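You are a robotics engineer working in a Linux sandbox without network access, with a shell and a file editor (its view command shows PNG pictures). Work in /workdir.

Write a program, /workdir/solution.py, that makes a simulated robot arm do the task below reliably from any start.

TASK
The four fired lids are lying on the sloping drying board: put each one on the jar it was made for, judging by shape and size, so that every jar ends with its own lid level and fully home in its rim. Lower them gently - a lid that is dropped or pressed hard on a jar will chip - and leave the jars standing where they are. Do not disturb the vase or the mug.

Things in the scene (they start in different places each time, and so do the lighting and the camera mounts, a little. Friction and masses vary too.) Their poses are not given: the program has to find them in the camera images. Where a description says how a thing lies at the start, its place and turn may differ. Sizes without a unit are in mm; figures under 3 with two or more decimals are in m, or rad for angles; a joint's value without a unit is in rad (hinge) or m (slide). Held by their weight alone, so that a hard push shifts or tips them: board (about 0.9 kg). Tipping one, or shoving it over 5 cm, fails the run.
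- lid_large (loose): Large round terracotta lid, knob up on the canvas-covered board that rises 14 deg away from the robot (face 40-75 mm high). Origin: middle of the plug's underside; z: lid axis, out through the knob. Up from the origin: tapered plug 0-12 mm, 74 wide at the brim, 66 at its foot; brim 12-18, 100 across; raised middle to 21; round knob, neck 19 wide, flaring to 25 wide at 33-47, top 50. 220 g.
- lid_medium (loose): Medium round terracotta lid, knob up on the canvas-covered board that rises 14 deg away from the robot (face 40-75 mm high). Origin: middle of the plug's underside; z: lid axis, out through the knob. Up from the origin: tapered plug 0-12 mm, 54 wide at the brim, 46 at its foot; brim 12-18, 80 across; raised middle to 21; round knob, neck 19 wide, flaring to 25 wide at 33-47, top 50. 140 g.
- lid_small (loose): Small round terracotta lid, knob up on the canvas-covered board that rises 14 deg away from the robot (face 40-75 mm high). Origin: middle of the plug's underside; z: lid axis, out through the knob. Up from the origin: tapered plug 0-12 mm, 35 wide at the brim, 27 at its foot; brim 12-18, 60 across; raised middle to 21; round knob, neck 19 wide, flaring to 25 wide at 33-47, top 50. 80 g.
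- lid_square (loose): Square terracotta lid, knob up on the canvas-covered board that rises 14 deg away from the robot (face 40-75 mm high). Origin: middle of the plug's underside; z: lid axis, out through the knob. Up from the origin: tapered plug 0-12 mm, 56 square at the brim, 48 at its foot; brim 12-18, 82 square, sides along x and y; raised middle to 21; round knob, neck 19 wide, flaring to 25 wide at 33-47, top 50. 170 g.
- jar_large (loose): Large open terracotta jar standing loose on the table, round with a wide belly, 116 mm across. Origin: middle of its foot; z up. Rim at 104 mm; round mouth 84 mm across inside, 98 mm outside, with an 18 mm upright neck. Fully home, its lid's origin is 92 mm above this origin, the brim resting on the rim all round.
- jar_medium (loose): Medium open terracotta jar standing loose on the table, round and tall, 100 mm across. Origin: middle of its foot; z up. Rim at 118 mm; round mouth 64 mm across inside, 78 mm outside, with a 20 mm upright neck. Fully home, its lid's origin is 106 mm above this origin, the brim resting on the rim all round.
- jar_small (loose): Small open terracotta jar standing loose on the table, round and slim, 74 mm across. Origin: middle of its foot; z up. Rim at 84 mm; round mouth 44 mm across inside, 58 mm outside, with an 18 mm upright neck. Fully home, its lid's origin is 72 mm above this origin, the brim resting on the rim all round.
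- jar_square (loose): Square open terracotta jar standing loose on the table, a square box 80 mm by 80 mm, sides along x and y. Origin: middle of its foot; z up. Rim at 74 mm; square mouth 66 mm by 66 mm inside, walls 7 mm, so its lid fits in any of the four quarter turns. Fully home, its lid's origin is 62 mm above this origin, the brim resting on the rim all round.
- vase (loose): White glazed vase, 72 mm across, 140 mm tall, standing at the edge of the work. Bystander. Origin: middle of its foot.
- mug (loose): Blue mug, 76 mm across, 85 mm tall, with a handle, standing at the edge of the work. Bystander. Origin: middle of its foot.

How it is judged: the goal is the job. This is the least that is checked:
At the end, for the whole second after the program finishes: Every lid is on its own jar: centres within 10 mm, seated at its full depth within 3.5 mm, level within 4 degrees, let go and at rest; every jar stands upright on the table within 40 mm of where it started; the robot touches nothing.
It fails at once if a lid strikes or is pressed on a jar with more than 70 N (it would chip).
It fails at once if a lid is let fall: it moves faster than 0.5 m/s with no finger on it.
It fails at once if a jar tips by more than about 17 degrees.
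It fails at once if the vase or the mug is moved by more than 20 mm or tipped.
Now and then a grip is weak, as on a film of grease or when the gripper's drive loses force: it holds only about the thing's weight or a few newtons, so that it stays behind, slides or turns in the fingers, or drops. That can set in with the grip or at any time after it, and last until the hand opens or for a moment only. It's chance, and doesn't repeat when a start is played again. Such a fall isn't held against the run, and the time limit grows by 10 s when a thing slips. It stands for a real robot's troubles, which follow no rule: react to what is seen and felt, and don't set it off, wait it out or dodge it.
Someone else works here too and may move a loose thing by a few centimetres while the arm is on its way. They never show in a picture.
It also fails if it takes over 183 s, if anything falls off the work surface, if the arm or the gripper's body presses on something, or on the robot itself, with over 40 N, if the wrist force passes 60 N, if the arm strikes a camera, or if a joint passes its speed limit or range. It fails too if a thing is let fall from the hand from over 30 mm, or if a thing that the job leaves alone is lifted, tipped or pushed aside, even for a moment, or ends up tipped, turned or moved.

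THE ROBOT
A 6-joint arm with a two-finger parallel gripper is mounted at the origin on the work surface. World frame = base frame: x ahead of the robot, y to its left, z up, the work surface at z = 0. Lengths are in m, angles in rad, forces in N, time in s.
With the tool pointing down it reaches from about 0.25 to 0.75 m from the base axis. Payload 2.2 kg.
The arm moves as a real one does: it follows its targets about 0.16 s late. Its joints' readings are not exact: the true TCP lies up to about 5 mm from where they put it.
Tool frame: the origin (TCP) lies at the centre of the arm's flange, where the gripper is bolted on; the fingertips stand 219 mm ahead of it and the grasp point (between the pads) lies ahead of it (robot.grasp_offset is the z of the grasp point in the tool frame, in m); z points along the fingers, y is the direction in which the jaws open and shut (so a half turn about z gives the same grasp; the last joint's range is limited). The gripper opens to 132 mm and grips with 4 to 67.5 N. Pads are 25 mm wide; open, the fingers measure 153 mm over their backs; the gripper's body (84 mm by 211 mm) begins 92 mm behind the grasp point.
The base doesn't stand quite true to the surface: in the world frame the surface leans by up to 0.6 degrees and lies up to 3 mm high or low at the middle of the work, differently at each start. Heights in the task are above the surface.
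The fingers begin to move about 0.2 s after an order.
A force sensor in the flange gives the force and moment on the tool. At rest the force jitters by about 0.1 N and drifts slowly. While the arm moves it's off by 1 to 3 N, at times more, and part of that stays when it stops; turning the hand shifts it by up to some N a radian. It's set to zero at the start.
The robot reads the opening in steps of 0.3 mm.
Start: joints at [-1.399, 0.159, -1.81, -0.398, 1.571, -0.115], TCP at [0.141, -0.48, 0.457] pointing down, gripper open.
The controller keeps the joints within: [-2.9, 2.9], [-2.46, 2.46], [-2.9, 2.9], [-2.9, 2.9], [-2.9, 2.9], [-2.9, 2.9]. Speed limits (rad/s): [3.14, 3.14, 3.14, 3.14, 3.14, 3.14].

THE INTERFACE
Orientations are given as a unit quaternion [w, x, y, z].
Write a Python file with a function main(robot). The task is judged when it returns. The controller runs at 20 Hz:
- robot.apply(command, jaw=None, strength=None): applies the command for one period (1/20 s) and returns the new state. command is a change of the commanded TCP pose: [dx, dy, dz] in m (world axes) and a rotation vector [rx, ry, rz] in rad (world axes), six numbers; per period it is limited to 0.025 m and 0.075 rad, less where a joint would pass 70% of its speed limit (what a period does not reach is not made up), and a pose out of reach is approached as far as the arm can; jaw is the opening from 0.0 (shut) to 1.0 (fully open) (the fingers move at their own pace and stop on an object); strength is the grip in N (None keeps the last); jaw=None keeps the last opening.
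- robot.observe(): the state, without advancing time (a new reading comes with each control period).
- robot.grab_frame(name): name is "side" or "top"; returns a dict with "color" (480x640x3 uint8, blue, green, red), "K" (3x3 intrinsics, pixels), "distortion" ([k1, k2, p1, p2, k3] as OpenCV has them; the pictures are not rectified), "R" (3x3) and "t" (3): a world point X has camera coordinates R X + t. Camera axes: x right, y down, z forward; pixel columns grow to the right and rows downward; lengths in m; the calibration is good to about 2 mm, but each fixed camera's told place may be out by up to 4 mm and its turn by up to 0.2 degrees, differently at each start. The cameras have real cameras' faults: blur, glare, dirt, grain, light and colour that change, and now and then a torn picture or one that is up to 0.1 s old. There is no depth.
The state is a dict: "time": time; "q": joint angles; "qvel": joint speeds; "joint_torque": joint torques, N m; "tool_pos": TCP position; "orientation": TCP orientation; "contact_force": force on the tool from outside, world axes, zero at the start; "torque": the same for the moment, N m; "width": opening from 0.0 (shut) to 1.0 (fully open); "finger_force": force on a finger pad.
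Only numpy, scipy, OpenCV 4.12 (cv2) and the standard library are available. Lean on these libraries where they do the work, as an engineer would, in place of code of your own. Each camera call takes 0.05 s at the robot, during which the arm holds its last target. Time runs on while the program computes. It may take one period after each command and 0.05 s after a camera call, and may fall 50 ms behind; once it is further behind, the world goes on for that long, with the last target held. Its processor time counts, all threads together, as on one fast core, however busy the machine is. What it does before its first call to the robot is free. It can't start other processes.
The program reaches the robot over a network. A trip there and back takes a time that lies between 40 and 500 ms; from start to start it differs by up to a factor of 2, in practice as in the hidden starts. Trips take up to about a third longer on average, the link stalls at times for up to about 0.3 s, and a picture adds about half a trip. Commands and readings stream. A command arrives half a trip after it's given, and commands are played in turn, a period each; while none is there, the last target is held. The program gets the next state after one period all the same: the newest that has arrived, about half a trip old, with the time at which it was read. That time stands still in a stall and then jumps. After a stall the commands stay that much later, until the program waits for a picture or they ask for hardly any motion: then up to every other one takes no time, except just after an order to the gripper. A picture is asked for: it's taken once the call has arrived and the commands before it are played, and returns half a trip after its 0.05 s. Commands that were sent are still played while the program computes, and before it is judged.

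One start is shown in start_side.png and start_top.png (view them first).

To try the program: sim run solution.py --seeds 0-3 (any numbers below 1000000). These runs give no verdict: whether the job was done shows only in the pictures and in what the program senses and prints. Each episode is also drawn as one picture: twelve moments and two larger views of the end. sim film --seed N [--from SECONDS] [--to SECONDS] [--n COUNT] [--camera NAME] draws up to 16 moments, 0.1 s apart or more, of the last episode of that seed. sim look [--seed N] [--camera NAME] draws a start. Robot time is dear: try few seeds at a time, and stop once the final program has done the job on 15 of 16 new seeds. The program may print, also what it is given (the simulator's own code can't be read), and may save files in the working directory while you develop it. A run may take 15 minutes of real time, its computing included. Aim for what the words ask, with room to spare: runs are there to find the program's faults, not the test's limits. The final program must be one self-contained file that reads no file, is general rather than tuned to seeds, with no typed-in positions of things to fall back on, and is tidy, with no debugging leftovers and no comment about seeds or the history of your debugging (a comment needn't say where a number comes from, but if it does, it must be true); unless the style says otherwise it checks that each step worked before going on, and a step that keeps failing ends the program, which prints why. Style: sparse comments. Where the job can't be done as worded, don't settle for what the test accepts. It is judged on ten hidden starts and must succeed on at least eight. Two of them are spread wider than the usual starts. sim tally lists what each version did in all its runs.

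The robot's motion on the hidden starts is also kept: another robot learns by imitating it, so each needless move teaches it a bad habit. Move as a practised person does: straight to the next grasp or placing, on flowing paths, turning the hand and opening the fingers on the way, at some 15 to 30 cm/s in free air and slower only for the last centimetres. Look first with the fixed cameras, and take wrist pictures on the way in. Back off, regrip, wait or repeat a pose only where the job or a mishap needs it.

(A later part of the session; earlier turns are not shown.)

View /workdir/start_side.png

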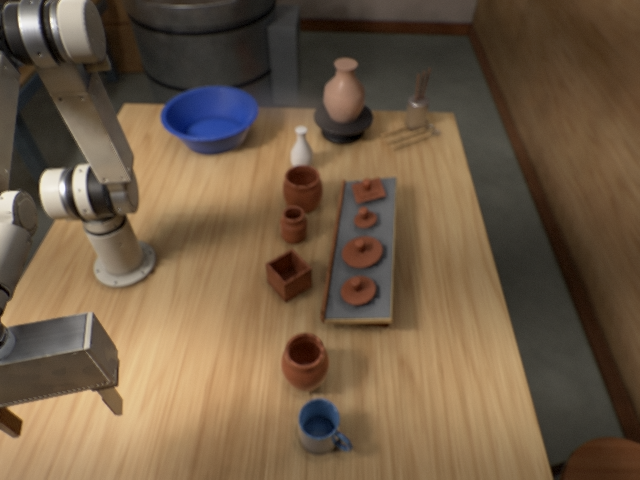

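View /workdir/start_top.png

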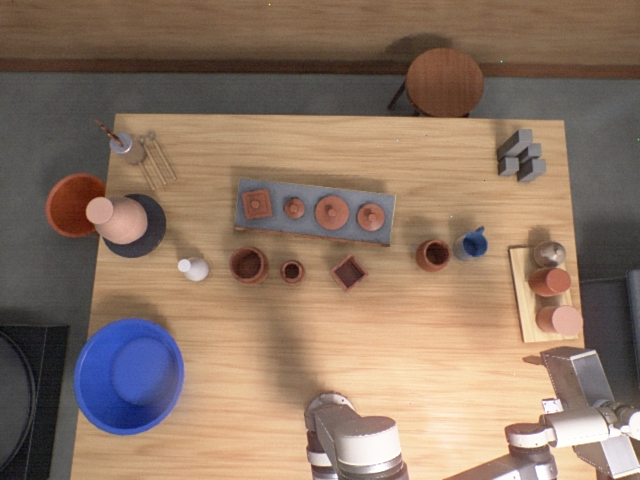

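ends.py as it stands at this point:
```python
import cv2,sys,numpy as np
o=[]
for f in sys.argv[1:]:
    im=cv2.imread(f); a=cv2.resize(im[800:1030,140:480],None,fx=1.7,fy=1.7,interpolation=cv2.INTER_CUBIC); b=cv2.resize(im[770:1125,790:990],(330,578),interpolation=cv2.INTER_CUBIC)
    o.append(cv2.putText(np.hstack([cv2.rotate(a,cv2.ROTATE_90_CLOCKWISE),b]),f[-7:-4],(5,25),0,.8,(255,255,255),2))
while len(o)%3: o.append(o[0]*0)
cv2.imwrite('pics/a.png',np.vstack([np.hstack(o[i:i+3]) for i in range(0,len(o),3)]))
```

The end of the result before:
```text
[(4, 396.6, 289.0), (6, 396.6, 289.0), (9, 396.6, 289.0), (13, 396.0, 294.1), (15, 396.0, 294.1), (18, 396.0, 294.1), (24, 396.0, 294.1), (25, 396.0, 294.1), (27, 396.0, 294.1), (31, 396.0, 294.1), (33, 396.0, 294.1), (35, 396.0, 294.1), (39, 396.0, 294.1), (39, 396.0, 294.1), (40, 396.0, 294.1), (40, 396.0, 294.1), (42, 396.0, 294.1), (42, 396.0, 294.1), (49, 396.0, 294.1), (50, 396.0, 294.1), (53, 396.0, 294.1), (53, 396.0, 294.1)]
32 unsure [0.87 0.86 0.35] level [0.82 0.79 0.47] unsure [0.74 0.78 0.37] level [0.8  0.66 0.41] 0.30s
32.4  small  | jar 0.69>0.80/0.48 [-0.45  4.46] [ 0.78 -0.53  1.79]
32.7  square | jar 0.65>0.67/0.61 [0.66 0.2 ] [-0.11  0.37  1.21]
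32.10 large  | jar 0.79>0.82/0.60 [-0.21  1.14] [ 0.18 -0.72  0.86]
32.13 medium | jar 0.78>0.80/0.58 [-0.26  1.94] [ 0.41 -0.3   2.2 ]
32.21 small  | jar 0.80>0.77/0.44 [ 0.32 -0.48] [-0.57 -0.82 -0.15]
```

```bash
cd /workdir; sim run solution.py --seeds 300-307 | grep -v drawn; python3 ends.py pics/film_*_30[0-7].png
```

View /workdir/pics/a.png

```text
seed 300: ran (42.93 s, 1.3 s of it while the program computed)
  peaks (forces smoothed over 0.04 s; joint_speed as a share of its limit): {'wrist_N': 10.44, 'joint_speed': 0.37}
  printed:
    All four lids are on their jars.
seed 301: ran (46.94 s, 1.63 s of it while the program computed)
  peaks (forces smoothed over 0.04 s; joint_speed as a share of its limit): {'wrist_N': 16.08, 'joint_speed': 0.38}
  printed:
    All four lids are on their jars.
seed 302: ran (43.39 s, 1.43 s of it while the program computed)
  peaks (forces smoothed over 0.04 s; joint_speed as a share of its limit): {'wrist_N': 18.75, 'joint_speed': 0.28}
  printed:
    All four lids are on their jars.
seed 303: ran (58.98 s, 2.3 s of it while the program computed)
  peaks (forces smoothed over 0.04 s; joint_speed as a share of its limit): {'wrist_N': 12.86, 'joint_speed': 0.31}
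  printed:
    22.5 s, small lid: it was not felt to go home
    All four lids are on their jars.
seed 304: ran (42.49 s, 1.82 s of it while the program computed)
  peaks (forces smoothed over 0.04 s; joint_speed as a share of its limit): {'wrist_N': 10.15, 'joint_speed': 0.3}
  printed:
    All four lids are on their jars.
seed 305: ran (42.92 s, 1.39 s of it while the program computed)
  peaks (forces smoothed over 0.04 s; joint_speed as a share of its limit): {'wrist_N': 16.29, 'joint_speed': 0.24}
  printed:
    All four lids are on their jars.
seed 306: ran (50.23 s, 2.12 s of it while the program computed)
  peaks (forces smoothed over 0.04 s; joint_speed as a share of its limit): {'wrist_N': 17.83, 'joint_speed': 0.28}
  printed:
    16.8 s, large lid: it slipped out of the fingers
    All four lids are on their jars.
seed 307: ran (48.52 s, 1.48 s of it while the program computed)
  peaks (forces smoothed over 0.04 s; joint_speed as a share of its limit): {'wrist_N': 18.11, 'joint_speed': 0.35}
  printed:
    All four lids are on their jars.
8 run
```

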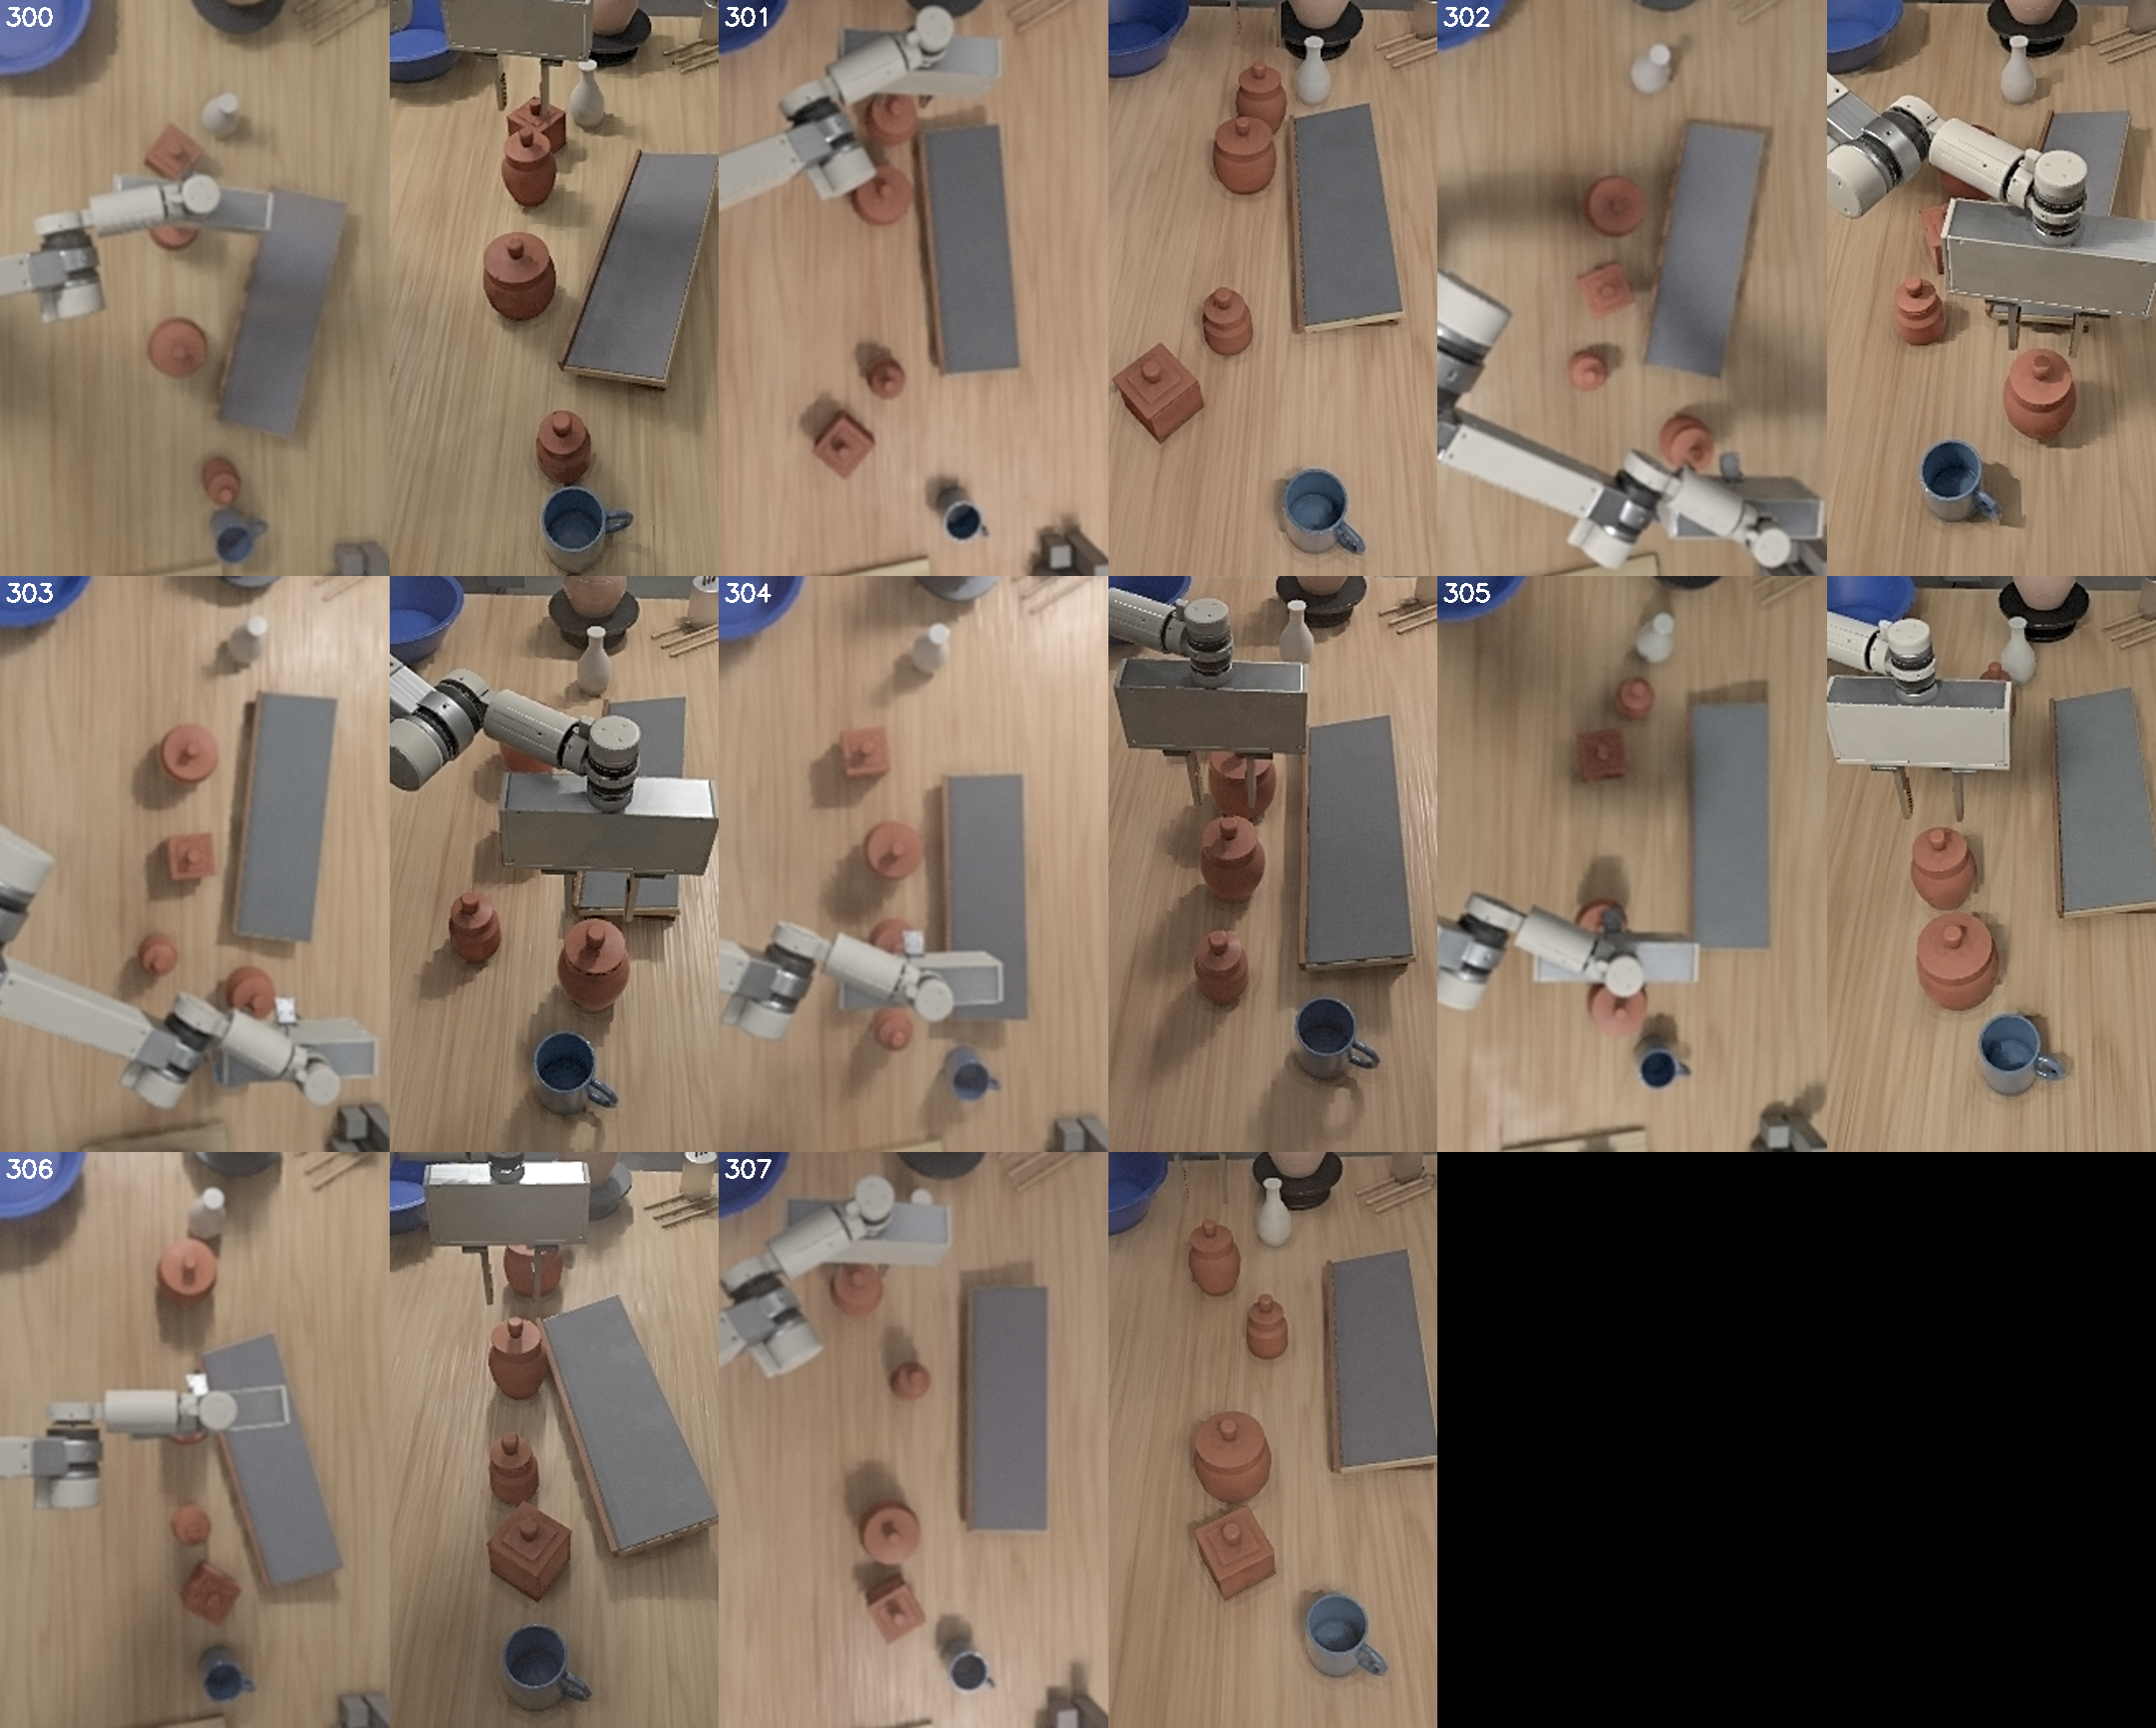

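```bash
cd /workdir; sim run solution.py --seeds 308-315 | grep -v drawn; python3 ends.py pics/film_*_30[89].png pics/film_*_31[0-5].png; sim tally; grep -n "#" solution.py | grep -v -- "-----"; grep -n "open(\|seed\|^import\|^from" solution.py
```

View /workdir/pics/a.png

```text
seed 308: ran (41.63 s, 1.62 s of it while the program computed)
  peaks (forces smoothed over 0.04 s; joint_speed as a share of its limit): {'wrist_N': 11.1, 'joint_speed': 0.29}
  printed:
    All four lids are on their jars.
seed 309: ran (42.0 s, 1.59 s of it while the program computed)
  peaks (forces smoothed over 0.04 s; joint_speed as a share of its limit): {'wrist_N': 9.43, 'joint_speed': 0.23}
  printed:
    All four lids are on their jars.
seed 310: ran (41.05 s, 1.57 s of it while the program computed)
  peaks (forces smoothed over 0.04 s; joint_speed as a share of its limit): {'wrist_N': 14.48, 'joint_speed': 0.38}
  printed:
    All four lids are on their jars.
seed 311: ran (48.0 s, 1.82 s of it while the program computed)
  peaks (forces smoothed over 0.04 s; joint_speed as a share of its limit): {'wrist_N': 12.43, 'joint_speed': 0.37}
  printed:
    34.4 s, medium lid: it slipped out of the fingers
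    All four lids are on their jars.
seed 312: ran (39.82 s, 1.61 s of it while the program computed)
  peaks (forces smoothed over 0.04 s; joint_speed as a share of its limit): {'wrist_N': 15.11, 'joint_speed': 0.3}
  printed:
    All four lids are on their jars.
seed 313: ran (44.78 s, 1.77 s of it while the program computed)
  peaks (forces smoothed over 0.04 s; joint_speed as a share of its limit): {'wrist_N': 19.1, 'joint_speed': 0.33}
  printed:
    All four lids are on their jars.
seed 314: ran (44.49 s, 2.12 s of it while the program computed)
  peaks (forces smoothed over 0.04 s; joint_speed as a share of its limit): {'wrist_N': 8.95, 'joint_speed': 0.27}
  printed:
    7.0 s, large lid: it slipped out of the fingers
    All four lids are on their jars.
seed 315: ran (39.83 s, 1.7 s of it while the program computed)
  peaks (forces smoothed over 0.04 s; joint_speed as a share of its limit): {'wrist_N': 15.26, 'joint_speed': 0.28}
  printed:
    All four lids are on their jars.
8 run
versions 1-5: 21 runs
version 6, devA.py: 2 runs, on seeds 8-9; peak wrist force 25 N, highest fall 0 mm, largest shift of a thing to be left alone 3 mm
version 7, devB.py: 3 runs, on seeds 10-12; peak wrist force 60 N, highest fall 66 mm, largest shift of a thing to be left alone 8 mm
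version 8, devA.py: 2 runs, on seeds 8-9; peak wrist force 19 N, highest fall 0 mm, largest shift of a thing to be left alone 10 mm
version 9, devB.py: 4 runs, on seeds 11-14; peak wrist force 11 N, highest fall 63 mm, largest shift of a thing to be left alone 3 mm
version 10, devA.py: 4 runs, on seeds 8-11; peak wrist force 5 N, highest fall 0 mm, largest shift of a thing to be left alone 0 mm
version 11, devA.py: 3 runs, on seeds 8-10; peak wrist force 36 N, highest fall 1 mm, largest shift of a thing to be left alone 36 mm
version 12, devC.py: 4 runs, on seeds 15-18; peak wrist force 28 N, highest fall 5 mm, largest shift of a thing to be left alone 2 mm
version 13, solution.py: 8 runs, on seeds 100-107; peak wrist force 16 N, highest fall 0 mm, largest shift of a thing to be left alone 0 mm
version 14, dev.py: 1 runs, on seeds 105; peak wrist force 10 N, highest fall 0 mm, largest shift of a thing to be left alone 0 mm
version 15, solution.py: 8 runs, on seeds 200-207; peak wrist force 21 N, highest fall 0 mm, largest shift of a thing to be left alone 2 mm
version 16, dev.py: 1 runs, on seeds 201; peak wrist force 20 N, highest fall 0 mm, largest shift of a thing to be left alone 2 mm
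version 17, solution.py as it stands: 16 runs, on seeds 300-315; peak wrist force 19 N, highest fall 0 mm, largest shift of a thing to be left alone 1 mm
22:# Shapes are convex stacks of (half width, height) in mm.
34:TRACE, FAINT, FOUND, SURE, CLEAR = 0.15, 0.25, 0.38, 0.55, 0.68  # edge agreement
35:HIDDEN, ON_PLAIN, ON_CLAY = 0, 1, 2  # what a point of an outline is seen against
217:        r2 = np.minimum(x * x + y * y, 1.1)  # the lens model folds back far outside the picture
315:                # Blur swells or shrinks a whole outline, which says nothing about the pose.
428:        self.unseen_height = 0.0  # of any bystander that was not found
494:        # One partial view is too coarse to overrule a place by a few millimetres.
753:            # The readings come late, so the target is kept only a little ahead of them.
777:        self.hold = None  # the lid in the hand, posed in the hand's frame
778:        self.fallen, self.doubted = set(), set()  # lids off the canvas, and lids let go short of home
929:        # The jaws have centred the knob, which shows where the hand really is along them.
968:            sight = scene.latest["side"].eye - home  # a steep view needs more height to see under the lid
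6:import copy
7:import itertools
9:import cv2
10:import numpy as np
11:from scipy.ndimage import gaussian_filter, gaussian_filter1d, uniform_filter1d
12:from scipy.spatial import ConvexHull
13:from scipy.spatial.transform import Rotation
```

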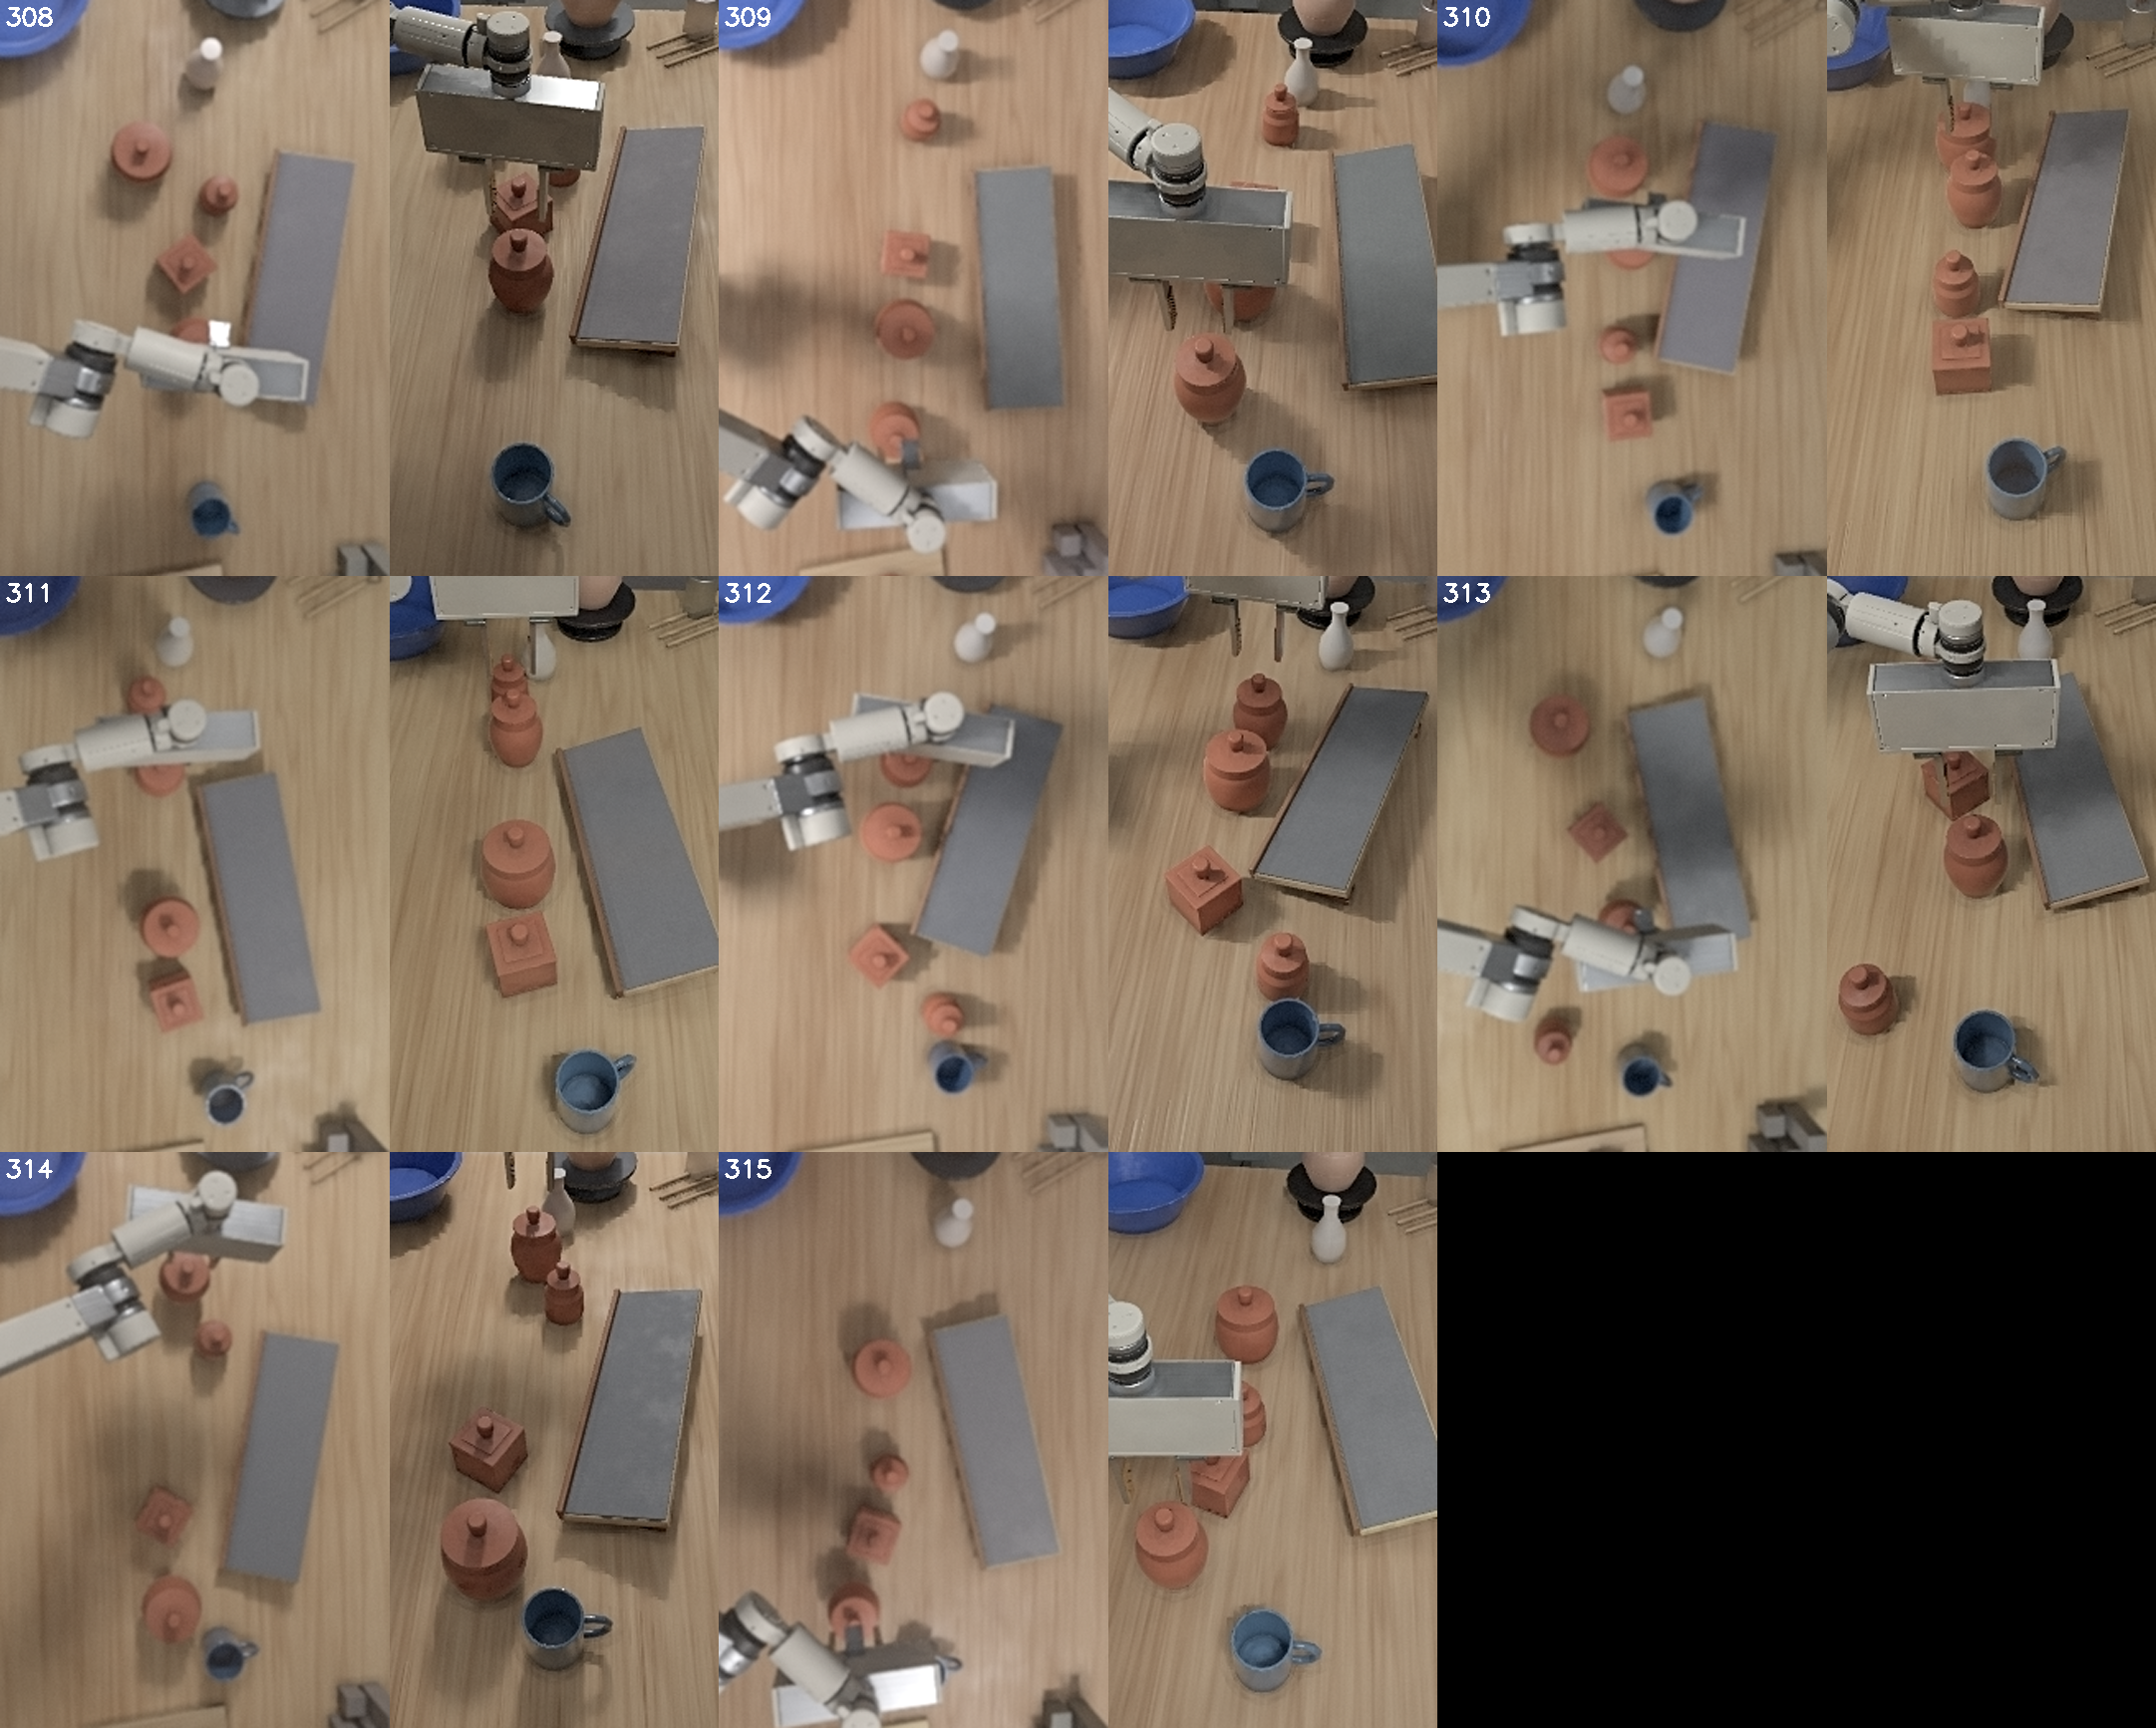

